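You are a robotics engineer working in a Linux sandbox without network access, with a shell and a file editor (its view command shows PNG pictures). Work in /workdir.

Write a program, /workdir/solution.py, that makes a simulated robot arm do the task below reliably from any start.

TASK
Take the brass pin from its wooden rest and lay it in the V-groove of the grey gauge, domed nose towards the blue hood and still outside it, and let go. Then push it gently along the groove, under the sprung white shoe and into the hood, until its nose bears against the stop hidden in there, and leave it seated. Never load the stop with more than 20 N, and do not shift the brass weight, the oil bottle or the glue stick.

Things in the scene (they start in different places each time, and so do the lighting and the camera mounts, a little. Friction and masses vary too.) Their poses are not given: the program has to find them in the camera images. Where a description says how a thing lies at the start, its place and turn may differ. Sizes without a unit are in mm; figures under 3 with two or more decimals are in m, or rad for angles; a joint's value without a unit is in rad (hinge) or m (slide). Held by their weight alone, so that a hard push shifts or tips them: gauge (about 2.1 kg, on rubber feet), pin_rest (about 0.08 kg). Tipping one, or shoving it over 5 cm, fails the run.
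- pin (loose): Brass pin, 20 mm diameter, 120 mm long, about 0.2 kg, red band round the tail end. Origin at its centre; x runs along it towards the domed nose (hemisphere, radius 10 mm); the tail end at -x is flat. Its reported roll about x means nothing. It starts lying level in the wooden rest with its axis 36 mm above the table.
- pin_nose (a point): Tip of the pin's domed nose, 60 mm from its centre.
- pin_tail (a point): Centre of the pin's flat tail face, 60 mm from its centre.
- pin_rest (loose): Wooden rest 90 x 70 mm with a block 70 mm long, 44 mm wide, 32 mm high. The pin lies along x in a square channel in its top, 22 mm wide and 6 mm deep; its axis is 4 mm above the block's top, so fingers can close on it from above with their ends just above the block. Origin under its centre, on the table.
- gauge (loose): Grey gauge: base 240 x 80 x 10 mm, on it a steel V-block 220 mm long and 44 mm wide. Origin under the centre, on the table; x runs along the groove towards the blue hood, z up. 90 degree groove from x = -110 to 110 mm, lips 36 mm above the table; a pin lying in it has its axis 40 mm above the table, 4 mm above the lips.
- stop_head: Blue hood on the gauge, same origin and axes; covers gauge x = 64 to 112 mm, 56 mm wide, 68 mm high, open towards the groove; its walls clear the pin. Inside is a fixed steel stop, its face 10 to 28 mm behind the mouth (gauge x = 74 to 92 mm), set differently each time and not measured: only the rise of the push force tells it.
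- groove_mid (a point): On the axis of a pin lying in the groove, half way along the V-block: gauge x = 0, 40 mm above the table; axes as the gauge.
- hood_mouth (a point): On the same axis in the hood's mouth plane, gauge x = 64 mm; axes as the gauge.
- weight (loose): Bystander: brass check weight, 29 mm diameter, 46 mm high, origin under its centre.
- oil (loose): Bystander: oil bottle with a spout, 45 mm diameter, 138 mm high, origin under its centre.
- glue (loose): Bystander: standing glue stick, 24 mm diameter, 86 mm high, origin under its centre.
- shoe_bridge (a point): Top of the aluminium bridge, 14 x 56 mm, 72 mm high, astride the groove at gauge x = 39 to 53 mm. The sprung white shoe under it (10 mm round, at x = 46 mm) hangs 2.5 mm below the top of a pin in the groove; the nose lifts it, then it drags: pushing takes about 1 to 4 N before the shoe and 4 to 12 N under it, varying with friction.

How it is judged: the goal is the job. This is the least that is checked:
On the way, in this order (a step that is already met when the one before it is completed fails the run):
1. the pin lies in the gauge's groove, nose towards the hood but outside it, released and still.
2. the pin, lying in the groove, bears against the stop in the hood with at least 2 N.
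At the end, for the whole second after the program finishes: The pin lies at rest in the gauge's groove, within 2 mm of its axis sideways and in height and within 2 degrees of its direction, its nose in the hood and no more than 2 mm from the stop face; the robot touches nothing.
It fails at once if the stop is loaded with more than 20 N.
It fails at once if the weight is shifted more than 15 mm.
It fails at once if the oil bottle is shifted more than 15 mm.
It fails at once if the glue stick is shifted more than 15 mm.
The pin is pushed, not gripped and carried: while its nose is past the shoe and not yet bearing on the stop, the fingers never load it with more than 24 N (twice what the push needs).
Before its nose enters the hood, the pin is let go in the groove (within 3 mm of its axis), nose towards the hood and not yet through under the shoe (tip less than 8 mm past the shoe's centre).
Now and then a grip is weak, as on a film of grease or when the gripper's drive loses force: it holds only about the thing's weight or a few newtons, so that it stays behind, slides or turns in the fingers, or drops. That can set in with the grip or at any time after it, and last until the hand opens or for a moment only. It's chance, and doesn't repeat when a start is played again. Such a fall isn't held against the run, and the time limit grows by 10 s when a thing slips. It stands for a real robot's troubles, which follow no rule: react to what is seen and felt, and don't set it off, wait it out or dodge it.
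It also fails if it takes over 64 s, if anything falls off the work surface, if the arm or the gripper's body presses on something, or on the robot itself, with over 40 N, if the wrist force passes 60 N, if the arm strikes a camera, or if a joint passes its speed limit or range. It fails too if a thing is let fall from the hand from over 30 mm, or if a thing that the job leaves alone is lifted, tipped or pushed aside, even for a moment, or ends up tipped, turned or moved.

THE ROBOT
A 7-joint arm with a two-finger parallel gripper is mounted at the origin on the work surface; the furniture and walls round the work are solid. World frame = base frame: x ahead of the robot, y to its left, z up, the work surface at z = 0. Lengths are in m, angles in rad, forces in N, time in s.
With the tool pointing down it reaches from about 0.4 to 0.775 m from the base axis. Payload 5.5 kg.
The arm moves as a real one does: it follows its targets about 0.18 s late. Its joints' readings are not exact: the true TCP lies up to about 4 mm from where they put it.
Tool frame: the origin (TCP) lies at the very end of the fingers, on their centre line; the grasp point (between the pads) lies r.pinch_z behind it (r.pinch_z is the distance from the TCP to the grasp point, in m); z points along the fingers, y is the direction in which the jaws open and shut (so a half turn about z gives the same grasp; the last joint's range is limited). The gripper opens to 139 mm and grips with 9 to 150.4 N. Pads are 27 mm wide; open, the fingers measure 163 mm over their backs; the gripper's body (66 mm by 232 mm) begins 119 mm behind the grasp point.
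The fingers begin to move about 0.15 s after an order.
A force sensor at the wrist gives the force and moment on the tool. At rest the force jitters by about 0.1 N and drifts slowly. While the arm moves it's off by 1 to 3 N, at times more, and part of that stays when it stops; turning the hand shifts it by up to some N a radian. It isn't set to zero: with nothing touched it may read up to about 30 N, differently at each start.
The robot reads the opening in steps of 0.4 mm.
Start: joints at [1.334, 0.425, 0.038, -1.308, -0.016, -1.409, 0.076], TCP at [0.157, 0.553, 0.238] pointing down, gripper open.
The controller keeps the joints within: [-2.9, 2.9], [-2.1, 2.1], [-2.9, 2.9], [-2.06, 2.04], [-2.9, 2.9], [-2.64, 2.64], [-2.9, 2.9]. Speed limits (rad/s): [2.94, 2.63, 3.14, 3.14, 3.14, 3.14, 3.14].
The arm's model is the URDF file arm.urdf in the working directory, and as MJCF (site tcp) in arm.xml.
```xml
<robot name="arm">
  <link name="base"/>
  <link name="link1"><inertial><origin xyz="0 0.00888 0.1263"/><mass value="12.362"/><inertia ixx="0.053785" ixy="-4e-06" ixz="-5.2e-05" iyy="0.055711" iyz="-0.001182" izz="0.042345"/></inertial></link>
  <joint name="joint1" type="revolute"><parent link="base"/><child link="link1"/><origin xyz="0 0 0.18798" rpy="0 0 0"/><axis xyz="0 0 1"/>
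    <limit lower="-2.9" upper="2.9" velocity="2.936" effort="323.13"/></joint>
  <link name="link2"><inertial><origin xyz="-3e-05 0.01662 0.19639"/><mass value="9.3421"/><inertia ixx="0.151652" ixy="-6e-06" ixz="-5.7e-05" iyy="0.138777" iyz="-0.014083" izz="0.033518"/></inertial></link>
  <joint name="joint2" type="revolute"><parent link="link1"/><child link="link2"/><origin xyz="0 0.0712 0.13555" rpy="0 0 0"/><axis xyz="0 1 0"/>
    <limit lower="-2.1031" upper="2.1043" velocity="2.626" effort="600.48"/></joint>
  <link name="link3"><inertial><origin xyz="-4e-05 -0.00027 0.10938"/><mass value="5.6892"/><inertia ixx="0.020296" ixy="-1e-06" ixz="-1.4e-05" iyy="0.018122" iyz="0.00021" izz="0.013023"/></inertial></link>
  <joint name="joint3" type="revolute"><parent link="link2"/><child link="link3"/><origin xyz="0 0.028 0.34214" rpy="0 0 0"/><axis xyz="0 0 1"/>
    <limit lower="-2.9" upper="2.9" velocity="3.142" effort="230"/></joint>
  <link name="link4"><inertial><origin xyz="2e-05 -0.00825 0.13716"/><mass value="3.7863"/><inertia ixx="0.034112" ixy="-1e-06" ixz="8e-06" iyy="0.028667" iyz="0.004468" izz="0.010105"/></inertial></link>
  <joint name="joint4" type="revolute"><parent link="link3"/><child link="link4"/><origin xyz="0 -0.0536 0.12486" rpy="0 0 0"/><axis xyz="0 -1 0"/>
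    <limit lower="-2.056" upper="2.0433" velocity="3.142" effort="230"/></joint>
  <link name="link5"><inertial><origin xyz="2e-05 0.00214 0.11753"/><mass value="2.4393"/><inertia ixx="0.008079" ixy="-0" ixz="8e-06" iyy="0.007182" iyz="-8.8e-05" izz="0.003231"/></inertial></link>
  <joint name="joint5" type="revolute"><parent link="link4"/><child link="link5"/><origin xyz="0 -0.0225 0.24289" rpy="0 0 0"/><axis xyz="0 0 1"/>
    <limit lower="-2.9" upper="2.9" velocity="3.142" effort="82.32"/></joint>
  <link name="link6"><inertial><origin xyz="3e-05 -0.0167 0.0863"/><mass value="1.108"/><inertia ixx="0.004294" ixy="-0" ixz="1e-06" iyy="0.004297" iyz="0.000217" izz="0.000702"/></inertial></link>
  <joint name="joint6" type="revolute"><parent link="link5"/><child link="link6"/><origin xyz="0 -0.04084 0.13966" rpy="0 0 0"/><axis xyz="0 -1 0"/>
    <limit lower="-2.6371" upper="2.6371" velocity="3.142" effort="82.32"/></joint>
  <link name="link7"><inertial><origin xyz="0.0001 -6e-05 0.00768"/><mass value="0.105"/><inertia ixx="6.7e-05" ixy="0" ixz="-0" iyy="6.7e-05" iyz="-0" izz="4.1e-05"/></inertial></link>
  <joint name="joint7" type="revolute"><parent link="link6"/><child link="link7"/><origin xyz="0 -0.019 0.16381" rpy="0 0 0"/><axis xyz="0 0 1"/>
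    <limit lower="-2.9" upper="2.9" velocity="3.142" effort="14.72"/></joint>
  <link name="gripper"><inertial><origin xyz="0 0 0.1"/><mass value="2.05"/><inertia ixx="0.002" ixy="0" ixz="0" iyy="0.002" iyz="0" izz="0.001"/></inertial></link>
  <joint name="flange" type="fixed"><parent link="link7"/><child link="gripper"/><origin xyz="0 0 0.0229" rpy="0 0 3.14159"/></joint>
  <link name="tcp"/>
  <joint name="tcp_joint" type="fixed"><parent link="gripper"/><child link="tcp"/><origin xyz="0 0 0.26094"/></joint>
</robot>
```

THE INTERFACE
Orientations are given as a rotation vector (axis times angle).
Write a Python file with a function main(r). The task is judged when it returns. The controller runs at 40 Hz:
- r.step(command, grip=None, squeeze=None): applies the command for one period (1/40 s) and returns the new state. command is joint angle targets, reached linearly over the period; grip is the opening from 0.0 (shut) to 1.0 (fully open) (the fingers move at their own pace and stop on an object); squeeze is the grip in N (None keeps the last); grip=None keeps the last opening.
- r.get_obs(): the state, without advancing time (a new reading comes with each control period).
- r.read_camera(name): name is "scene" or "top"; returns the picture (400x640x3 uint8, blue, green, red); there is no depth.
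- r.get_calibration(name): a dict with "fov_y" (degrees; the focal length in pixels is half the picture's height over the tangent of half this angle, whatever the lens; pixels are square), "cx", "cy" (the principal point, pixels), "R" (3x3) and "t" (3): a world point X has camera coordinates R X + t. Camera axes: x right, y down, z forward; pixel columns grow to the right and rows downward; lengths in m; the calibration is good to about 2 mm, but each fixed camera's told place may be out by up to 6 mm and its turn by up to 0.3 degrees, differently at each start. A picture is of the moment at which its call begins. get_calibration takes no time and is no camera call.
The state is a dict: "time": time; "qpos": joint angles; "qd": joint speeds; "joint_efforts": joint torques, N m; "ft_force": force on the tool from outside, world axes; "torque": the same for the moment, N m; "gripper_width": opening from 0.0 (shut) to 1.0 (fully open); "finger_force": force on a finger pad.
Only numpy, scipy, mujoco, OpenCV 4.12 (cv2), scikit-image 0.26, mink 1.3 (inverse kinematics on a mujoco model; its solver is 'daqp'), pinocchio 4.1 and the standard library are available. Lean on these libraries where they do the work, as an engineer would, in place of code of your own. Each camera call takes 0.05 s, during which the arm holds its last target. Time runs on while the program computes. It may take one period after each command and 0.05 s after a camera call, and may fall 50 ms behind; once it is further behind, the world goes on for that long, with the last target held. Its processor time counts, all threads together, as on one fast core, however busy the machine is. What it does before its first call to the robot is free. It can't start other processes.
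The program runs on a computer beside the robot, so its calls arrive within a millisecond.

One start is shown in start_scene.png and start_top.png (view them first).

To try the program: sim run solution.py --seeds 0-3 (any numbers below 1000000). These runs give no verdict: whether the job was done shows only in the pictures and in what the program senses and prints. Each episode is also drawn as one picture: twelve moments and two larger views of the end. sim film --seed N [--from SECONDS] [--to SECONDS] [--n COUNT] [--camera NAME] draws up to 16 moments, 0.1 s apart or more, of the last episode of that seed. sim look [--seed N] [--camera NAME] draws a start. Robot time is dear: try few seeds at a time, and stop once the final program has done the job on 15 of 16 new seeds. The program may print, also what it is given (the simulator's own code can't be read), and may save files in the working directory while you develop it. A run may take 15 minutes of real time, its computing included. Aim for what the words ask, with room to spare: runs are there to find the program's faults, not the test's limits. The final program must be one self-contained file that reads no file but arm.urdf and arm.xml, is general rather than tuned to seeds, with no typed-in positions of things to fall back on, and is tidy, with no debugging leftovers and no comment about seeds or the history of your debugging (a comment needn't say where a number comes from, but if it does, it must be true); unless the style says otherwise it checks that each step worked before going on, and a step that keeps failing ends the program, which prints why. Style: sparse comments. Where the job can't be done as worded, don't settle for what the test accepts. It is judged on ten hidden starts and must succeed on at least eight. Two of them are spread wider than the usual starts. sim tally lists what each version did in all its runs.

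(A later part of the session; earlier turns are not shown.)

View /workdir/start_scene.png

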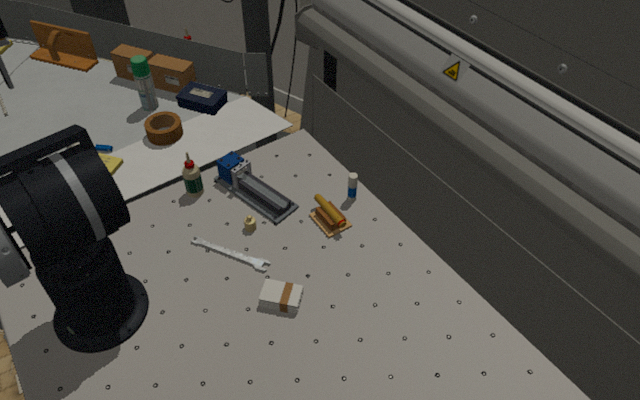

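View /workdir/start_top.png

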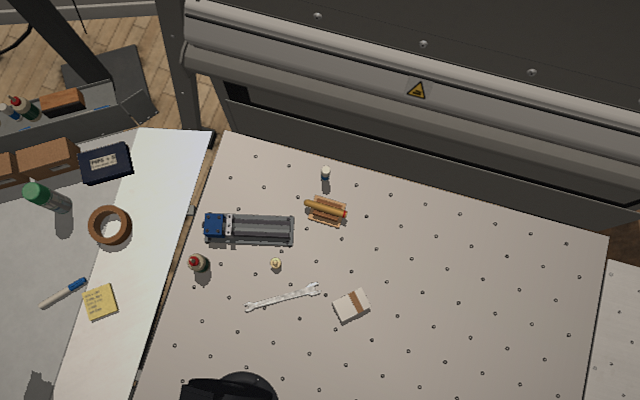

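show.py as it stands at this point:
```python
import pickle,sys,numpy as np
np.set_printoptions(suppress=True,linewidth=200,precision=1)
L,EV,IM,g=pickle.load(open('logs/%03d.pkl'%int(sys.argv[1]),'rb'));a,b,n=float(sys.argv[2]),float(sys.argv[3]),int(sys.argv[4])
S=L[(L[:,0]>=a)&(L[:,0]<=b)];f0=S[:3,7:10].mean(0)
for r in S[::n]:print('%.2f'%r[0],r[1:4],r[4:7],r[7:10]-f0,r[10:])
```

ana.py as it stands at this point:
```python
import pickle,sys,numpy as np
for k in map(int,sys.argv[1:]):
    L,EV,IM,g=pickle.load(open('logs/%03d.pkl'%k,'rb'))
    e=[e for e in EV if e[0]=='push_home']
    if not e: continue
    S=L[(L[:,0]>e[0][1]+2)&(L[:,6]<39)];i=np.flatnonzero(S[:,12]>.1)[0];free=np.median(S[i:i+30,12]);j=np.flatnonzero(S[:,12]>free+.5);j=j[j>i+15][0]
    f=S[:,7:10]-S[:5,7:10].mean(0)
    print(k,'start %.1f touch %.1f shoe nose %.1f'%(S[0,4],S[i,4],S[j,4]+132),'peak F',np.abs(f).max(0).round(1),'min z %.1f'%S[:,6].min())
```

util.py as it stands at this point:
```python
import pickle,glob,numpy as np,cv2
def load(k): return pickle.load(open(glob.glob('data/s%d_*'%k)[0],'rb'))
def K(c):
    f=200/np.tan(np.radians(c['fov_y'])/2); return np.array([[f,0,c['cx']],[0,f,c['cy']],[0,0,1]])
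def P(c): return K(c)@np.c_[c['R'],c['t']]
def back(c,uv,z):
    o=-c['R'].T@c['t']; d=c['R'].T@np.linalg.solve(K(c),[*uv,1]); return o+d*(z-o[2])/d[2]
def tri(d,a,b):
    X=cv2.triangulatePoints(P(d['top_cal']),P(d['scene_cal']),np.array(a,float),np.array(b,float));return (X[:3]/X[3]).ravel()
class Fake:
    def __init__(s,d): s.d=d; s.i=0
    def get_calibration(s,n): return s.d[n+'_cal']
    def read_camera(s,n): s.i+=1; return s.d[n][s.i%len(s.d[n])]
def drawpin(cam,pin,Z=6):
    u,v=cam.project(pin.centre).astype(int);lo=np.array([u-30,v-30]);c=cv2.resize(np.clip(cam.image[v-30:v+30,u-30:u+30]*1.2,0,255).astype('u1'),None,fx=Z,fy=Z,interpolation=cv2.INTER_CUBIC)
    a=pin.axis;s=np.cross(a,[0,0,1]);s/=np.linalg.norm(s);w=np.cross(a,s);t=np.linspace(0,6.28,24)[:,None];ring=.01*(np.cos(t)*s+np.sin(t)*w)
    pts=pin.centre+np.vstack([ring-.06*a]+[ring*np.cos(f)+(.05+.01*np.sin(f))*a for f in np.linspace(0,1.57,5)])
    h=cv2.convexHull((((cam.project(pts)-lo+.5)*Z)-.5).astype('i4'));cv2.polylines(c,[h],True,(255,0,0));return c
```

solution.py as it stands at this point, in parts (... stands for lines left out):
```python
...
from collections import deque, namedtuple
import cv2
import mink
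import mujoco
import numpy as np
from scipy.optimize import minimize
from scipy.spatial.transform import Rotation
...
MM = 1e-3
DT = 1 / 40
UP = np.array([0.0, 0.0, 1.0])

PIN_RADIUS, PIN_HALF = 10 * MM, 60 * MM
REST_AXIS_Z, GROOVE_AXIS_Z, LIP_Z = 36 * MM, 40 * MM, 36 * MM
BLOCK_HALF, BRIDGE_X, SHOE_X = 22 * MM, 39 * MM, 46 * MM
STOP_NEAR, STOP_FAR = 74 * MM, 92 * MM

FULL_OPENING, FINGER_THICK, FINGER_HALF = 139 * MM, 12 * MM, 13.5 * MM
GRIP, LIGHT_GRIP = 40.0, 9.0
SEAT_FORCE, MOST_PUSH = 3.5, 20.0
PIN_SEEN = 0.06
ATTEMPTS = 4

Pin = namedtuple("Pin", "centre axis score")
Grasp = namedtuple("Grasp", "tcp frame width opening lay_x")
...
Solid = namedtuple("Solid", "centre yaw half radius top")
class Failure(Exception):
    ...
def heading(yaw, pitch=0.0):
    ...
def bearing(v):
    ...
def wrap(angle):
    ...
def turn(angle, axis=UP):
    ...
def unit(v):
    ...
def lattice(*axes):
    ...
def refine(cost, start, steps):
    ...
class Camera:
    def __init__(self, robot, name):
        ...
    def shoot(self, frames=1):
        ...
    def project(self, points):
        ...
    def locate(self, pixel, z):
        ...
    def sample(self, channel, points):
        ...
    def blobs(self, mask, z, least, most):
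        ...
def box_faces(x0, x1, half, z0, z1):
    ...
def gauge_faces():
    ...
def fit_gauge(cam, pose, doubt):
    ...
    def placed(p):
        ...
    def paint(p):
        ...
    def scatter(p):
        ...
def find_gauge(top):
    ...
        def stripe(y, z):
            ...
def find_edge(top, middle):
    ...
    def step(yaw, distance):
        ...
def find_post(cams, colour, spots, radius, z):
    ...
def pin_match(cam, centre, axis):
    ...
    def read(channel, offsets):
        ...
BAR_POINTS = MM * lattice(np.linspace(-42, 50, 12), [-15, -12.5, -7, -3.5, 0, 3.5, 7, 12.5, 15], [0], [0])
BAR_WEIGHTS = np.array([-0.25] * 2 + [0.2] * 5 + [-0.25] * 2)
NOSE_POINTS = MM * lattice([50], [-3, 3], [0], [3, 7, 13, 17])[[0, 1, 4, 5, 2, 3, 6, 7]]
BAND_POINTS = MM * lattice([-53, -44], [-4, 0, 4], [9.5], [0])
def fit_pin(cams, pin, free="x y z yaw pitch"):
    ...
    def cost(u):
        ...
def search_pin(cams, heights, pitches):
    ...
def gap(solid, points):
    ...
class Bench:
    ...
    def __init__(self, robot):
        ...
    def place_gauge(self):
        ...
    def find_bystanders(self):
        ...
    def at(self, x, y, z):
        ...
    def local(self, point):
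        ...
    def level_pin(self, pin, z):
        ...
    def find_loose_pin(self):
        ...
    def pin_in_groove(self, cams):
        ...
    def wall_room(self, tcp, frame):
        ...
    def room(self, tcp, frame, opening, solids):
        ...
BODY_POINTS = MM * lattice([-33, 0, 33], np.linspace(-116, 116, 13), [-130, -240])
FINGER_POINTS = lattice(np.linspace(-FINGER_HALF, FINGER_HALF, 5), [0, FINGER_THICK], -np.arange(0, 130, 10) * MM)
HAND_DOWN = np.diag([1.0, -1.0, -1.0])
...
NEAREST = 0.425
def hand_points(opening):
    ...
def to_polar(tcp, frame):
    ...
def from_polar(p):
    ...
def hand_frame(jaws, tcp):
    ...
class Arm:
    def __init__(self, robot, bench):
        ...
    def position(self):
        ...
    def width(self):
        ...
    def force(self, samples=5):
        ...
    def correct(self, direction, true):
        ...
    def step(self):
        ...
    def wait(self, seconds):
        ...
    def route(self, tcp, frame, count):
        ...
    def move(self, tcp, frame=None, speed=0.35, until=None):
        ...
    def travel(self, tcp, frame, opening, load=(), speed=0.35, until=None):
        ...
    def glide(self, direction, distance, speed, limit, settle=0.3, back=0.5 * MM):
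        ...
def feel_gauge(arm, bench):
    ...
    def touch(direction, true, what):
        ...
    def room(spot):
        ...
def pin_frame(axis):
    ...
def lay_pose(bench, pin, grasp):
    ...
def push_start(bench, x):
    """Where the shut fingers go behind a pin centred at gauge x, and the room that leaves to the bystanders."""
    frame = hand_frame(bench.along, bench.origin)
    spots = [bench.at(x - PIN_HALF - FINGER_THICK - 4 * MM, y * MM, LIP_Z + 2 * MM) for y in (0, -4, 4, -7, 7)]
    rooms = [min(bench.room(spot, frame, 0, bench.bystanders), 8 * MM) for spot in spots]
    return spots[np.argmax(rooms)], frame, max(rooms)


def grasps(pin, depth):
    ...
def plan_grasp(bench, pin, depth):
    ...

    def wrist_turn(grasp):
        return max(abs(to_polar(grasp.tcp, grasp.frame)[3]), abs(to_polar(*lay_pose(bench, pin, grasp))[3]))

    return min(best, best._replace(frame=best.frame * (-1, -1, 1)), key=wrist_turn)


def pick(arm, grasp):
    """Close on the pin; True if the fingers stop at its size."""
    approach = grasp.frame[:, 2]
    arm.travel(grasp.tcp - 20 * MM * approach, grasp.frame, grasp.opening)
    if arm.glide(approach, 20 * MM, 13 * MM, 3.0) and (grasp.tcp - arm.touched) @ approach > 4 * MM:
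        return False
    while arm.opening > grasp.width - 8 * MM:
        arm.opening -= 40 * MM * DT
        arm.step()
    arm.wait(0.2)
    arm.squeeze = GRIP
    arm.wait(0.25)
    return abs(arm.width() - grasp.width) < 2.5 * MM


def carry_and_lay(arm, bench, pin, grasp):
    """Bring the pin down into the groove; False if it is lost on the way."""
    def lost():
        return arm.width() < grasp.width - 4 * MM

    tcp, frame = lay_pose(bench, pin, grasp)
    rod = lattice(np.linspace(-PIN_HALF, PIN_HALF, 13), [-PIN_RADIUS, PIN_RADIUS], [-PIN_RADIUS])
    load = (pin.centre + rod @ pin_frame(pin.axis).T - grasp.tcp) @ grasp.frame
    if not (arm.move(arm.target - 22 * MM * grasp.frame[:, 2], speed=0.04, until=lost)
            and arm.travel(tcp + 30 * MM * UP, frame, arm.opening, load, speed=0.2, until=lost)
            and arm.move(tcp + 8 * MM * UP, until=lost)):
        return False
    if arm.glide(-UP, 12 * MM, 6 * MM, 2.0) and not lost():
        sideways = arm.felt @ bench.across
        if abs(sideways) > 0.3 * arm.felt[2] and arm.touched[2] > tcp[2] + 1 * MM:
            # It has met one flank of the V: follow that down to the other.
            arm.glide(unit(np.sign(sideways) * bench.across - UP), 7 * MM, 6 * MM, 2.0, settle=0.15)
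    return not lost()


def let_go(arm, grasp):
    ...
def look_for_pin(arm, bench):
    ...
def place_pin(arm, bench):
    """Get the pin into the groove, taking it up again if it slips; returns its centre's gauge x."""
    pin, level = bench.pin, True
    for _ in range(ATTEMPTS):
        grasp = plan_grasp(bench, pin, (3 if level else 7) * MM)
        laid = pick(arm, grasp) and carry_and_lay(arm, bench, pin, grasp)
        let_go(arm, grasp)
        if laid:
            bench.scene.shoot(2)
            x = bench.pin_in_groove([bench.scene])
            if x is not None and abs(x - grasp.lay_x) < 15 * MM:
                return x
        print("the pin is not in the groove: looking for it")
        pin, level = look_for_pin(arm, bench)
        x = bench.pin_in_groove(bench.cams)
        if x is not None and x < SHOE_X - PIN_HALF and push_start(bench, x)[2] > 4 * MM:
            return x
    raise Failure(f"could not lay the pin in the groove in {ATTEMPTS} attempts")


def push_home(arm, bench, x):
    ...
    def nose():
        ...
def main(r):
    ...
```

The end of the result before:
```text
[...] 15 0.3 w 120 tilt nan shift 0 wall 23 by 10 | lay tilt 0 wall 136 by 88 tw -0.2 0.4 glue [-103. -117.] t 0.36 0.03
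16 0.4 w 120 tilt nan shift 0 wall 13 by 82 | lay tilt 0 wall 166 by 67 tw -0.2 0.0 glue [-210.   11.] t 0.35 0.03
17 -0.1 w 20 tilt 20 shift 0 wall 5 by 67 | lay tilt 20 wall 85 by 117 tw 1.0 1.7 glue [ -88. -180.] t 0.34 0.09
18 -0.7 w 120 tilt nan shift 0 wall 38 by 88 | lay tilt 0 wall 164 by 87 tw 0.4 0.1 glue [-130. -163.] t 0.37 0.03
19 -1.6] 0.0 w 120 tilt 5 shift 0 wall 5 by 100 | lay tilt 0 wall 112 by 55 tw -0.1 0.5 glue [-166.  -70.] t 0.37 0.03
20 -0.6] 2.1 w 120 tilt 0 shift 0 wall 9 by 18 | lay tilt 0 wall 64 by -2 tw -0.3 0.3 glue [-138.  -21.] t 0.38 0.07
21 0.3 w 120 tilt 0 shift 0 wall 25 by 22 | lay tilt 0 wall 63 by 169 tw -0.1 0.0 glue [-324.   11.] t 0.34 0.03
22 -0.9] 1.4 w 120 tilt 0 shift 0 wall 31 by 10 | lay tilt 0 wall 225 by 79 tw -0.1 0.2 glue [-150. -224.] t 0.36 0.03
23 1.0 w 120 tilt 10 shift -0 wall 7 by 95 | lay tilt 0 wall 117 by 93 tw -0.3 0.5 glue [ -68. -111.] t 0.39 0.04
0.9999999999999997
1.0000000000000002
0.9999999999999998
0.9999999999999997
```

```bash
cd /workdir; python - <<'E'
s=open('solution.py').read()
def rep(a,b):
    global s
    assert a in s,a
    s=s.replace(a,b)
rep('''abs(x - grasp.lay_x) < 15 * MM:
                return x''','''abs(x - grasp.lay_x) < 12 * MM:
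                return min(x, grasp.lay_x)''')
rep('''push_start(bench, x)[2] > 4 * MM:
            return x''','''push_start(bench, x - 3 * MM)[2] > 4 * MM:
            return x - 3 * MM''')
rep("load, speed=0.2","load, speed=0.17")
open('solution.py','w').write(s)
E
cat solution.py shim.py > dev.py; sim run dev.py --seeds 131; sim run dev.py --seeds 200-204
```

```text
seed 131: ran (35.03 s, 0.36 s of it while the program computed)
  peaks (forces smoothed over 0.04 s; joint_speed as a share of its limit): {'wrist_N': 15.9, 'joint_speed': 0.73}
  printed:
      0.5-10.9 feel_gauge [0.4 0.9 1.6]
      10.9-11.0 plan_grasp w 20 tilt 20 wall 5
      11.0-16.0 pick (True, 17.7)
      16.0-20.5 carry_and_lay (True, array([-29.6,   0.4,  43.4]), array([-29.6,   0.4,  43.4]), array([-0.5, -3.9,  1.4]), 17.7)
      21.5-21.5 pin_in_groove -0.028663817352550046
    seated: nose at gauge x = 76.2 mm, drag 3.3 N, stop loaded with 6.7 N
      21.5-33.7 push_home None
      log 5
seed 131 drawn, picture: /workdir/pics/film_32_131.png
1 run
seed 200: ran (46.91 s, 0.53 s of it while the program computed)
  peaks (forces smoothed over 0.04 s; joint_speed as a share of its limit): {'wrist_N': 15.53, 'joint_speed': 0.49}
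  printed:
      0.5-11.4 feel_gauge [ 2.3 -1.5  1.8]
      11.4-11.4 plan_grasp w 120 tilt 0 wall 60
      11.4-16.6 pick (True, 119.9)
      16.6-17.0 carry_and_lay (False, array([-254.5,  -17.6,   40.6]), array([ 15.1, -33. ,  29. ]), array([0. , 0.2, 0.1]), 115.3)
    the pin is not in the groove: looking for it
      17.9-20.7 look_for_pin (array([-253.6,  -19.4,   36. ]), array([ 76.5, -64.4,   0. ]), np.float64(0.18), True)
      20.7-20.7 pin_in_groove None
      20.7-20.7 plan_grasp w 120 tilt 0 wall 59
      20.7-25.9 pick (True, 119.2)
      25.9-30.3 carry_and_lay (True, array([-41. ,  -0.4,  37.7]), array([-41. ,  -0.4,  37.7]), array([ 0.1, -0.5,  4.7]), 119.2)
      31.3-31.3 pin_in_groove -0.04148013865189649
    seated: nose at gauge x = 84.9 mm, drag 2.8 N, stop loaded with 5.9 N
      31.3-45.6 push_home None
      log 9
seed 201: ran (38.69 s, 0.32 s of it while the program computed)
  peaks (forces smoothed over 0.04 s; joint_speed as a share of its limit): {'wrist_N': 16.24, 'joint_speed': 0.5}
  printed:
      0.5-11.3 feel_gauge [3.1 0.9 1.8]
      11.3-11.3 plan_grasp w 120 tilt 0 wall 30
      11.3-16.5 pick (True, 118.8)
      16.5-21.5 carry_and_lay (True, array([-41. ,   4.4,  38.4]), array([-41. ,   4.4,  38.4]), array([-0.7, -1.7,  1.7]), 118.8)
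      22.5-22.5 pin_in_groove -0.04013204336466919
    seated: nose at gauge x = 87.0 mm, drag 3.8 N, stop loaded with 5.2 N
      22.5-37.4 push_home None
      log 8
seed 202: ran (36.78 s, 0.36 s of it while the program computed)
  peaks (forces smoothed over 0.04 s; joint_speed as a share of its limit): {'wrist_N': 17.13, 'joint_speed': 0.73}
  printed:
      0.6-11.6 feel_gauge [-0.1 -3.5  1.6]
      11.6-11.6 plan_grasp w 120 tilt 25 wall 6
      11.6-16.7 pick (True, 118.8)
      16.7-21.6 carry_and_lay (True, array([-41.2,  -0.3,  38.1]), array([-41.2,  -0.3,  38.1]), array([1.2, 1.4, 1.7]), 118.8)
      22.6-22.6 pin_in_groove -0.039245987914847305
    seated: nose at gauge x = 80.1 mm, drag 3.0 N, stop loaded with 5.5 N
      22.6-35.5 push_home None
      log 6
seed 203: ran (36.44 s, 0.34 s of it while the program computed)
  peaks (forces smoothed over 0.04 s; joint_speed as a share of its limit): {'wrist_N': 17.34, 'joint_speed': 0.49}
  printed:
      0.5-11.1 feel_gauge [6.  2.9 1.5]
      11.1-11.1 plan_grasp w 120 tilt 0 wall 62
      11.1-16.3 pick (True, 119.2)
      16.3-21.2 carry_and_lay (True, array([-41.1,   0.2,  38.3]), array([-41.1,   0.2,  38.3]), array([ 0.2, -1.9,  1. ]), 118.8)
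      22.2-22.2 pin_in_groove -0.04125269052426952
    seated: nose at gauge x = 80.5 mm, drag 2.2 N, stop loaded with 7.0 N
      22.2-35.1 push_home None
      log 7
seed 204: ran (36.01 s, 0.33 s of it while the program computed)
  peaks (forces smoothed over 0.04 s; joint_speed as a share of its limit): {'wrist_N': 15.99, 'joint_speed': 0.48}
  printed:
      0.5-12.3 feel_gauge [ 5.8 -4.6  1.9]
      12.3-12.3 plan_grasp w 120 tilt 0 wall 180
      12.3-17.5 pick (True, 119.2)
      17.5-22.4 carry_and_lay (True, array([-41.1,   1.2,  38. ]), array([-41.1,   1.2,  38. ]), array([ 0.3, -2.9,  0.1]), 119.2)
      23.4-23.4 pin_in_groove -0.04078894054823788
    seated: nose at gauge x = 74.8 mm, drag 3.2 N, stop loaded with 6.2 N
      23.4-34.7 push_home None
      log 10
seed 200 drawn, picture: /workdir/pics/film_37_200.png
seed 201 drawn, picture: /workdir/pics/film_37_201.png
seed 202 drawn, picture: /workdir/pics/film_37_202.png
seed 203 drawn, picture: /workdir/pics/film_37_203.png
seed 204 drawn, picture: /workdir/pics/film_37_204.png
5 run
```

```bash
cd /workdir; python show.py 8 15.5 22.5 5; python ana.py 5 6 7 8 9 10; python show.py 9 16 17.5 2; python - <<'E'
from util import *; from solution import *
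L,EV,IM,g=pickle.load(open('logs/008.pkl','rb'))
cv2.imwrite('z.png',np.hstack([cv2.resize(IM[i][1][130:290,220:440],None,fx=3,fy=3,interpolation=2) for i in (0,1,2)]))
E
```

View /workdir/z.png

```text
15.52 [-280.2    0.4   33. ] [-280.2    0.5   33.9] [0.  0.2 0.2] [131.  130.9   0. ]
15.64 [-280.2    0.4   33. ] [-280.2    0.6   33. ] [0.2 0.  0. ] [129.  130.9   0. ]
15.77 [-280.2    0.4   33. ] [-280.2    0.5   33. ] [ 0.1 -0.1  0.1] [124.  130.6   0. ]
15.89 [-280.2    0.4   33. ] [-280.2    0.4   33. ] [ 0.2 -0.2  0. ] [119.  126.3   0. ]
16.02 [-280.2    0.4   33. ] [-280.1    0.4   33. ] [ 0.5 -0.2  0.1] [114.  121.3   0.3]
16.14 [-280.2    0.4   33. ] [-280.2    0.4   33. ] [-0.   0.5  0.4] [112.  119.9   9. ]
16.27 [-280.2    0.4   33. ] [-280.2    0.4   33. ] [-0.   0.4  0.4] [112.  119.9   9. ]
16.39 [-280.2    0.4   33. ] [-280.2    0.4   33. ] [-0.5  0.9  1.6] [112.  118.8  40. ]
16.52 [-280.2    0.4   33. ] [-280.2    0.4   33. ] [-0.5  0.9  1.5] [112.  118.8  40. ]
16.64 [-280.2    0.4   35. ] [-280.2    0.4   33. ] [-0.6  0.9  1.5] [112.  118.8  40. ]
16.77 [-280.2    0.4   43. ] [-279.9    0.7   33.1] [ 0.6 -0.6 -3.4] [112.  118.8  40. ]
16.89 [-280.2    0.4   51.8] [-279.1    1.8   38.2] [ 0.2  0.7 -3. ] [112.  118.8  40. ]
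17.02 [-280.2    0.4   55. ] [-280.1    0.5   48.3] [-0.4 -0.2 -1.6] [112.  118.8  40. ]
17.14 [-280.2    0.4   58.4] [-280.6   -0.3   54.6] [-0.  -0.  -1.3] [112.  118.8  40. ]
17.27 [-280.2    0.4   77.5] [-279.8    0.8   57.2] [ 0.3  0.5 -4.2] [112.  118.8  40. ]
17.39 [-280.2    0.4   96.6] [-279.3    1.6   69.8] [ 0.9  1.5 -4.1] [112.  118.8  40. ]
17.52 [-280.2    0.4  100. ] [-280.7   -0.1   90.4] [ 0.   0.1 -0.2] [112.  118.8  40. ]
17.64 [-277.6   -0.1  100. ] [-281.2   -0.7  100.2] [-0.4 -0.2 -0.3] [112.  118.8  40. ]
17.77 [-266.2   -2.3  100. ] [-279.5    0.1  100.1] [-0.9  0.1 -1.8] [112.  118.8  40. ]
17.89 [-243.5   -5.9  100. ] [-269.9    0.3   98.1] [-1.8  0.6 -2.4] [112.  118.8  40. ]
18.02 [-210.8   -9.5  100. ] [-250.7   -3.4   98.4] [-2.2  0.2 -2.6] [112.  118.8  40. ]
18.14 [-171.8  -11.3  100. ] [-221.4   -7.8   99.4] [-1.2  0.3 -2.5] [112.  118.8  40. ]
18.27 [-131.8  -10.3  100. ] [-184.7  -10.6   99.8] [-0.3 -0.7 -1.8] [112.  118.8  40. ]
18.39 [-95.9  -6.7 100. ] [-145.1  -10.9  100.3] [-0.3  0.1 -2.6] [112.  118.8  40. ]
18.52 [-68.   -2.1 100. ] [-107.8   -8.5  100.8] [ 0.7 -1.1 -2.1] [112.  118.8  40. ]
18.64 [-50.3   1.7 100. ] [-77.1  -4.3 101.2] [ 1.  -0.7 -2.1] [112.  118.8  40. ]
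18.77 [-42.3   3.7 100. ] [-55.9  -0.4 101.4] [ 1.9  0.1 -1.8] [112.  118.8  40. ]
18.89 [-41.   4. 100.] [-45.2   2.3 101. ] [ 1.2  0.4 -2.3] [112.  118.8  40. ]
19.02 [-41.    4.   93.1] [-42.2   3.7 100. ] [ 0.5  0.2 -1.7] [112.  118.8  40. ]
19.14 [-41.    4.   73.9] [-42.3   2.8  96.2] [-0.3  0.4 -0.1] [112.  118.8  40. ]
19.27 [-41.   4.  67.] [-42.1   3.3  81.2] [-0.2 -0.1 -2.2] [112.  118.8  40. ]
19.39 [-41.    4.   60.6] [-41.2   5.9  67.8] [ 0.4  0.7 -3.9] [112.  118.8  40. ]
19.52 [-41.    4.   46.9] [-41.4   4.   62.4] [ 0.6 -0.8 -0.8] [112.  118.8  40. ]
19.64 [-41.   4.  45.] [-41.3   3.5  52.3] [ 0.  -0.1 -2.4] [112.  118.8  40. ]
19.77 [-41.   4.  45.] [-40.8   5.1  45.2] [ 0.3  0.3 -2.9] [112.  118.8  40. ]
19.89 [-41.   4.  45.] [-41.    4.4  44.5] [ 0.4 -0.2 -1.9] [112.  118.8  40. ]
20.02 [-41.    4.   44.2] [-41.1   4.2  44.5] [ 0.2  0.  -1.9] [112.  118.8  40. ]
20.14 [-41.    4.   43.5] [-41.1   4.1  44.3] [ 0.3 -0.1 -2. ] [112.  118.8  40. ]
20.27 [-41.    4.   42.7] [-41.2   3.8  44.1] [ 0.1  0.2 -2. ] [112.  118.8  40. ]
20.39 [-41.   4.  42.] [-41.2   3.6  43.9] [ 0.2  0.  -1.8] [112.  118.8  40. ]
20.52 [-41.    4.   41.2] [-41.2   3.5  43.1] [ 0.4 -0.3 -2. ] [112.  118.8  40. ]
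20.64 [-41.    4.   40.5] [-41.1   3.8  41.8] [ 0.4 -0.  -1.8] [112.  118.8  40. ]
20.77 [-41.    4.   39.8] [-41.    4.   40.8] [ 0.3 -0.1 -2. ] [112.  118.8  40. ]
20.89 [-41.   4.  39.] [-41.   4.  40.] [ 0.4 -0.1 -2.2] [112.  118.8  40. ]
21.02 [-41.    4.   38.2] [-41.    4.   39.3] [ 0.2  0.1 -2.2] [112.  118.8  40. ]
21.14 [-41.    4.   39.4] [-41.    4.3  38.6] [0.  2.5 3.8] [112.  118.8  40. ]
21.27 [-41.    4.1  39.2] [-41.    4.3  38.5] [0.1 2.5 7.2] [112.  118.8  40. ]
21.39 [-41.    4.6  38.7] [-41.    4.3  38.5] [0.4 2.5 7.4] [112.  118.8  40. ]
21.52 [-41.    4.3  39.1] [-40.9   4.3  38.4] [0.7 0.3 5.6] [127.  119.6   8.9]
21.64 [-41.    4.3  39.1] [-40.9   4.4  38.2] [0.4 0.3 8.3] [127.  119.6   9. ]
21.77 [-41.    4.3  39.1] [-40.9   4.5  38.2] [ 0.4  0.2 -0.4] [127.  126.3   0. ]
21.89 [-41.    4.3  39.1] [-40.9   4.4  38.2] [ 0.1  0.  -0. ] [127. 127.   0.]
22.02 [-41.    4.3  40.7] [-40.8   4.6  38.3] [ 0.2 -0.2  0. ] [127. 127.   0.]
22.14 [-41.    4.3  56.9] [-40.6   5.2  39.7] [ 0.5  0.1 -1.3] [127. 127.   0.]
22.27 [-41.    4.3  78. ] [-40.4   5.9  50.6] [ 0.5  0.7 -1.3] [127. 127.   0.]
22.39 [-41.    4.3  84.1] [-41.    3.9  70.9] [0.7 0.4 0.6] [127. 127.   0.]
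5 start -104.8 touch -100.9 shoe nose 48.4 peak F [10.2  2.6  1.7] min z 37.2
6 start -116.9 touch -113.0 shoe nose 48.3 peak F [8.7 1.1 2.4] min z 36.8
7 start -117.2 touch -113.2 shoe nose 48.4 peak F [9.4 0.7 0.9] min z 37.3
8 start -116.8 touch -112.9 shoe nose 48.3 peak F [9.1 2.9 2.4] min z 37.0
9 start -117.3 touch -113.1 shoe nose 48.3 peak F [9.  1.  1.5] min z 37.3
10 start -116.8 touch -113.1 shoe nose 48.2 peak F [9.6 2.3 1.5] min z 37.3
16.02 [-254.7  -18.9   33. ] [-254.8  -18.9   33. ] [ 0.  -0.3  0.1] [116.  123.5   0.2]
16.07 [-254.7  -18.9   33. ] [-254.8  -18.8   33. ] [0.1 0.  0. ] [114.  121.3   0.2]
16.12 [-254.7  -18.9   33. ] [-254.8  -18.8   33. ] [-0.6  1.   0.8] [112.  119.9   9.1]
16.17 [-254.7  -18.9   33. ] [-254.8  -18.8   33. ] [-0.6  0.7  1. ] [112.  119.6   9. ]
16.22 [-254.7  -18.9   33. ] [-254.8  -18.8   33. ] [-0.6  0.5  1.1] [112.  119.6   9. ]
16.27 [-254.7  -18.9   33. ] [-254.8  -18.8   33. ] [-0.7  0.5  1.1] [112.  119.6   9. ]
16.32 [-254.7  -18.9   33. ] [-254.8  -18.8   33. ] [0.  0.2 0.4] [112.  119.9   6.3]
16.37 [-254.7  -18.9   33. ] [-254.8  -18.8   33. ] [0.3 0.  0.5] [112.  119.9   5.8]
16.42 [-254.7  -18.9   33. ] [-254.8  -18.8   33. ] [0.1 0.1 0.2] [112.  119.9   5.7]
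16.47 [-254.7  -18.9   33. ] [-254.8  -18.8   33. ] [ 0.1 -0.1  0.4] [112.  119.9   5.7]
16.52 [-254.7  -18.9   33. ] [-254.8  -18.8   33. ] [0.1 0.  0.3] [112.  119.9   5.7]
16.57 [-254.7  -18.9   33. ] [-254.8  -18.8   33. ] [ 0.  -0.   0.3] [112.  119.9   5.7]
16.62 [-254.7  -18.9   33.2] [-254.8  -18.8   33. ] [0.1 0.1 0.2] [112.  119.9   5.7]
16.67 [-254.7  -18.9   34.1] [-254.8  -18.8   33. ] [0.1 0.1 0.3] [112.  119.9   5.7]
16.72 [-254.7  -18.9   36.2] [-254.8  -18.8   33. ] [0.1 0.  0.5] [112.  119.9   5.7]
16.77 [-254.7  -18.9   39.3] [-254.8  -18.8   33. ] [ 0.1 -0.1  0.3] [112.  119.9   5.7]
16.82 [-254.7  -18.9   43. ] [-254.7  -18.4   33.2] [-0.2 -0.  -0.7] [112.  119.9   5.7]
16.87 [-254.7  -18.9   46.9] [-254.4  -17.6   34.4] [ 0.4  0.6 -0.7] [112.  119.6   5.6]
16.92 [-254.7  -18.9   50.4] [-254.3  -17.4   37. ] [-1.6  1.5  0.7] [112.  118.8   5.7]
16.97 [-254.7  -18.9   53. ] [-254.5  -17.6   40.6] [-1.5  1.3  1.1] [112.  115.3   2.5]
17.02 [-254.7  -18.9   53. ] [-254.7  -18.3   44.7] [-1.1  0.6 -0.4] [127.  113.2   0. ]
17.07 [-254.7  -18.9   53. ] [-254.9  -18.9   48.5] [-0.4 -0.   0.6] [127.  112.5   0. ]
17.12 [-254.7  -18.9   53. ] [-255.1  -19.5   51.4] [-0.6  0.4  1.1] [127.  112.1   0. ]
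17.17 [-254.7  -18.9   53. ] [-255.2  -19.7   53. ] [-0.5  0.5  0.8] [127.  118.5   0. ]
17.22 [-254.7  -18.9   53. ] [-255.1  -19.6   53.5] [-0.6  0.3  0.5] [127.  124.2   0. ]
17.27 [-254.7  -18.9   53. ] [-255.   -19.3   53.6] [-0.4  0.4 -0.3] [127.  125.9   0. ]
17.32 [-254.7  -18.9   53. ] [-255.   -19.1   53.6] [-0.7  0.6 -0.1] [127.  126.7   0. ]
17.37 [-254.7  -18.9   53. ] [-254.9  -19.    53.6] [-0.4  0.5 -0.2] [127. 127.   0.]
17.42 [-254.7  -18.9   53. ] [-254.9  -19.1   53.6] [-0.4  0.4 -0.2] [127. 127.   0.]
17.47 [-254.7  -18.9   53.5] [-254.9  -19.    53.6] [-0.5  0.3 -0.2] [127. 127.   0.]
```

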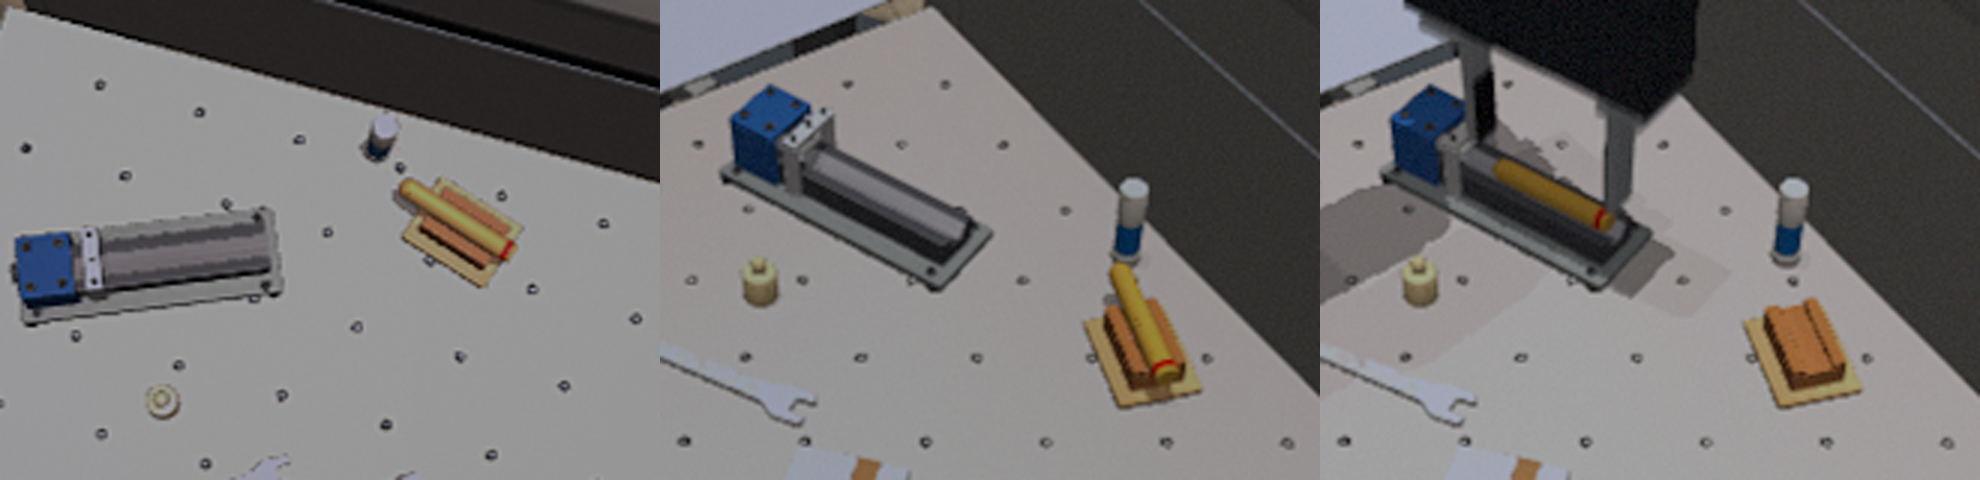

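```bash
cd /workdir; python - <<'E'
s=open('solution.py').read()
def rep(a,b):
    global s
    assert a in s,a
    s=s.replace(a,b)
def between(a,b,new):
    global s
    i=s.index(a);j=s.index(b,i);s=s[:i]+new+s[j:]
between("def pick(","def carry_and_lay",'''def pick(arm, grasp):
    """Close on the pin; True if the fingers stop at its size and hold it firmly."""
    approach = grasp.frame[:, 2]
    arm.travel(grasp.tcp - 20 * MM * approach, grasp.frame, grasp.opening)
    if arm.glide(approach, 20 * MM, 13 * MM, 3.0) and (grasp.tcp - arm.touched) @ approach > 5 * MM:
        return False
    for _ in range(3):
        while arm.opening > grasp.width - 8 * MM:
            arm.opening -= 40 * MM * DT
            arm.step()
        arm.wait(0.2)
        arm.squeeze = GRIP
        arm.wait(0.3)
        if abs(arm.width() - grasp.width) > 3.5 * MM:
            return False
        if arm.obs["finger_force"] > GRIP / 2:
            return True
        print("the grip is weak: gripping again")
        arm.opening, arm.squeeze = grasp.opening, LIGHT_GRIP
        arm.wait(0.45)
    return False


''')
rep("GRIP, LIGHT_GRIP = 40.0, 9.0","GRIP, LIGHT_GRIP = 35.0, 9.0")
rep("return arm.width() < grasp.width - 4 * MM","return arm.width() < grasp.width - 5 * MM")
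rep("(3 if level else 7) * MM","(3.7 if level else 7) * MM")
rep("y * MM, LIP_Z + 2 * MM)","y * MM, LIP_Z + 3 * MM)")
open('solution.py','w').write(s)
E
cat > inj.py <<'E'

_carry=carry_and_lay
def carry_and_lay(arm,bench,pin,grasp):
    if 'drop' not in STATE:
        u=(bench.origin[0]*7919e1)%1;STATE['drop']=t0=arm.obs['time']+LO+(HI-LO)*u;real=arm.robot;print('  inject at',round(t0-arm.obs['time'],2))
        class R:
            def step(s,q,grip,squeeze):
                t=real.get_obs()['time']
                return real.step(q,grip=(grasp.width+.004)/FULL_OPENING if t0<t<t0+.3 else grip,squeeze=squeeze)
        arm.robot=R()
    return _carry(arm,bench,pin,grasp)
E
(cat solution.py shim.py inj.py; echo "LO,HI=0.3,2.5") > dev.py; sim run dev.py --seeds 210-215
```

```text
seed 210: ran (45.71 s, 0.53 s of it while the program computed)
  peaks (forces smoothed over 0.04 s; joint_speed as a share of its limit): {'wrist_N': 13.45, 'joint_speed': 0.51}
  printed:
      0.5-11.5 feel_gauge [ 0.4 -2.1  1.8]
      11.5-11.5 plan_grasp w 120 tilt 0 wall 84
      11.5-16.7 pick (True, 119.2)
      inject at 1.01
      16.7-18.3 carry_and_lay (False, array([-178.3,   73.1,   85.1]), array([ 15. , -35.2,  29. ]), array([ 0. , -0.1,  0. ]), 114.2)
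    the pin is not in the groove: looking for it
      19.2-21.7 look_for_pin (array([-225.1,  104.7,   36. ]), array([ 50.6, -86.3,   0. ]), np.float64(0.2), True)
      21.7-21.7 pin_in_groove None
      21.7-21.7 plan_grasp w 120 tilt 0 wall 78
      21.7-27.0 pick (True, 119.2)
      27.0-32.0 carry_and_lay (True, array([-40.8,  -0.9,  36.8]), array([-40.8,  -0.9,  36.8]), array([0.7, 3.6, 5.9]), 119.2)
      33.0-33.0 pin_in_groove -0.040928789464697725
    seated: nose at gauge x = 75.0 mm, drag 3.5 N, stop loaded with 6.1 N
      33.0-44.4 push_home None
      log 13
seed 211: ran (22.63 s, 0.71 s of it while the program computed)
  peaks (forces smoothed over 0.04 s; joint_speed as a share of its limit): {'wrist_N': 18.63, 'joint_speed': 0.5}
  printed:
      0.5-11.2 feel_gauge [-3.8 -5.9  1.6]
      11.2-11.2 plan_grasp w 120 tilt 0 wall 8
      11.2-16.2 pick (True, 119.2)
      inject at 1.19
      16.2-17.9 carry_and_lay (False, array([-56.9, -14.2,  88. ]), array([ 15.1, -39.9,  29. ]), array([ 0.1,  0.1, -0.1]), 114.2)
    the pin is not in the groove: looking for it
      18.8-21.1 look_for_pin (array([-119.6,  -59.2,   10. ]), array([ 94.6, -32.4,   0. ]), np.float64(0.18), True)
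      21.1-21.1 pin_in_groove None
    stopped: there is no room for the hand round the pin
      log 11
seed 212: stopped at 35.63 s: the arm or the gripper's body pressed on something with over 40 N (gripper body/arm wrist3 on jogger_guard_c9) (35.63 s, 0.57 s of it while the program computed)
  peaks (forces smoothed over 0.04 s; joint_speed as a share of its limit): {'wrist_N': 41.86, 'joint_speed': 0.54}
  printed:
      0.5-12.0 feel_gauge [-0.7 -4.2  2.1]
      12.0-12.0 plan_grasp w 120 tilt 0 wall 89
      12.0-17.1 pick (True, 119.2)
      inject at 1.54
      17.1-19.2 carry_and_lay (False, array([-48.2,   8.5,  85.7]), array([15.1, 34.1, 29. ]), array([ 0.2, -0.2,  0.3]), 114.2)
    the pin is not in the groove: looking for it
      20.1-22.5 look_for_pin (array([-68.7, 105. ,  10. ]), array([ 94.2, -33.5,   0. ]), np.float64(0.19), True)
      22.5-22.5 pin_in_groove None
      22.5-22.5 plan_grasp w 20 tilt 0 wall 51
    the grip is weak: gripping again
      22.5-29.2 pick (True, 19.5)
      29.2-32.5 carry_and_lay (True, array([-28.7,  -0.4,  39.3]), array([-28.7,  -0.4,  39.3]), array([0.6, 1. , 4.6]), 19.5)
      33.5-33.5 pin_in_groove -0.027884965213005843
      log 12
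seed 213: ran (48.33 s, 0.56 s of it while the program computed)
  peaks (forces smoothed over 0.04 s; joint_speed as a share of its limit): {'wrist_N': 17.31, 'joint_speed': 0.59}
  printed:
      0.5-11.4 feel_gauge [-0.9 -3.5  2. ]
      11.4-11.4 plan_grasp w 120 tilt 0 wall 111
    the grip is weak: gripping again
      11.4-18.2 pick (True, 119.2)
      inject at 1.41
      18.2-20.1 carry_and_lay (False, array([-45.6,   3.4,  85. ]), array([ 14.7, -36.2,  29. ]), array([-0.2, -0.1,  0.3]), 114.2)
    the pin is not in the groove: looking for it
      21.1-23.4 look_for_pin (array([-86.3,  73.1,  10. ]), array([99.9,  3.8,  0. ]), np.float64(0.21), True)
      23.4-23.4 pin_in_groove None
      23.4-23.5 plan_grasp w 20 tilt 0 wall 65
      23.5-28.6 pick (True, 19.5)
      28.6-32.2 carry_and_lay (True, array([-29. ,  -0.1,  36.1]), array([-29. ,  -0.1,  36.1]), array([0.5, 1.1, 8. ]), 19.5)
      33.2-33.2 pin_in_groove -0.02594557396145467
    seated: nose at gauge x = 81.7 mm, drag 3.0 N, stop loaded with 5.6 N
      33.2-47.0 push_home None
      log 14
seed 214: ran (46.06 s, 0.56 s of it while the program computed)
  peaks (forces smoothed over 0.04 s; joint_speed as a share of its limit): {'wrist_N': 19.04, 'joint_speed': 0.53}
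  printed:
      0.5-11.4 feel_gauge [-1.1 -5.8  1.5]
      11.4-11.4 plan_grasp w 120 tilt 0 wall 26
      11.4-16.5 pick (True, 119.2)
      inject at 0.34
      16.5-17.4 carry_and_lay (False, array([-158.3, -121.4,   72.3]), array([ 15. , -37.9,  29. ]), array([-0.1,  0.2,  0.2]), 114.2)
    the pin is not in the groove: looking for it
      18.3-20.8 look_for_pin (array([-157.3, -123.9,   36. ]), array([ 74. , -67.3,   0. ]), np.float64(0.18), True)
      20.8-20.8 pin_in_groove None
      20.8-20.8 plan_grasp w 120 tilt 0 wall 21
      20.8-25.9 pick (True, 119.2)
      25.9-29.9 carry_and_lay (True, array([-40.9,  -0.1,  37.7]), array([-40.9,  -0.1,  37.7]), array([0.4, 0.3, 5.7]), 119.2)
      30.9-30.9 pin_in_groove -0.03995358625754654
    seated: nose at gauge x = 83.5 mm, drag 2.6 N, stop loaded with 4.9 N
      30.9-44.8 push_home None
      log 15
seed 215: ran (47.93 s, 0.56 s of it while the program computed)
  peaks (forces smoothed over 0.04 s; joint_speed as a share of its limit): {'wrist_N': 18.79, 'joint_speed': 0.58}
  printed:
      0.5-11.7 feel_gauge [5.  1.2 1.9]
      11.7-11.7 plan_grasp w 120 tilt 0 wall 192
      11.7-16.9 pick (True, 119.2)
      inject at 1.13
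      16.9-18.6 carry_and_lay (False, array([-124.8,   96.5,   86.1]), array([ 15.1, -30.4,  29. ]), array([-0. , -0.1,  0.2]), 114.2)
    the pin is not in the groove: looking for it
      19.5-21.9 look_for_pin (array([-88.2, 138.1,  10. ]), array([ 80.8, -58.9,   0. ]), np.float64(0.22), True)
      21.9-21.9 pin_in_groove None
      21.9-22.0 plan_grasp w 20 tilt 0 wall 123
      22.0-27.1 pick (True, 19.5)
      27.1-30.9 carry_and_lay (True, array([-29. ,  -0.1,  36.1]), array([-29. ,  -0.1,  36.1]), array([1. , 0.8, 8.7]), 19.5)
      31.9-31.9 pin_in_groove -0.03266033026125107
    seated: nose at gauge x = 84.1 mm, drag 3.5 N, stop loaded with 5.2 N
      31.9-46.6 push_home None
      log 16
seed 210 drawn, picture: /workdir/pics/film_43_210.png
seed 211 drawn, picture: /workdir/pics/film_43_211.png
seed 212 drawn, picture: /workdir/pics/film_43_212.png
seed 213 drawn, picture: /workdir/pics/film_43_213.png
seed 214 drawn, picture: /workdir/pics/film_43_214.png
seed 215 drawn, picture: /workdir/pics/film_43_215.png
6 run
```

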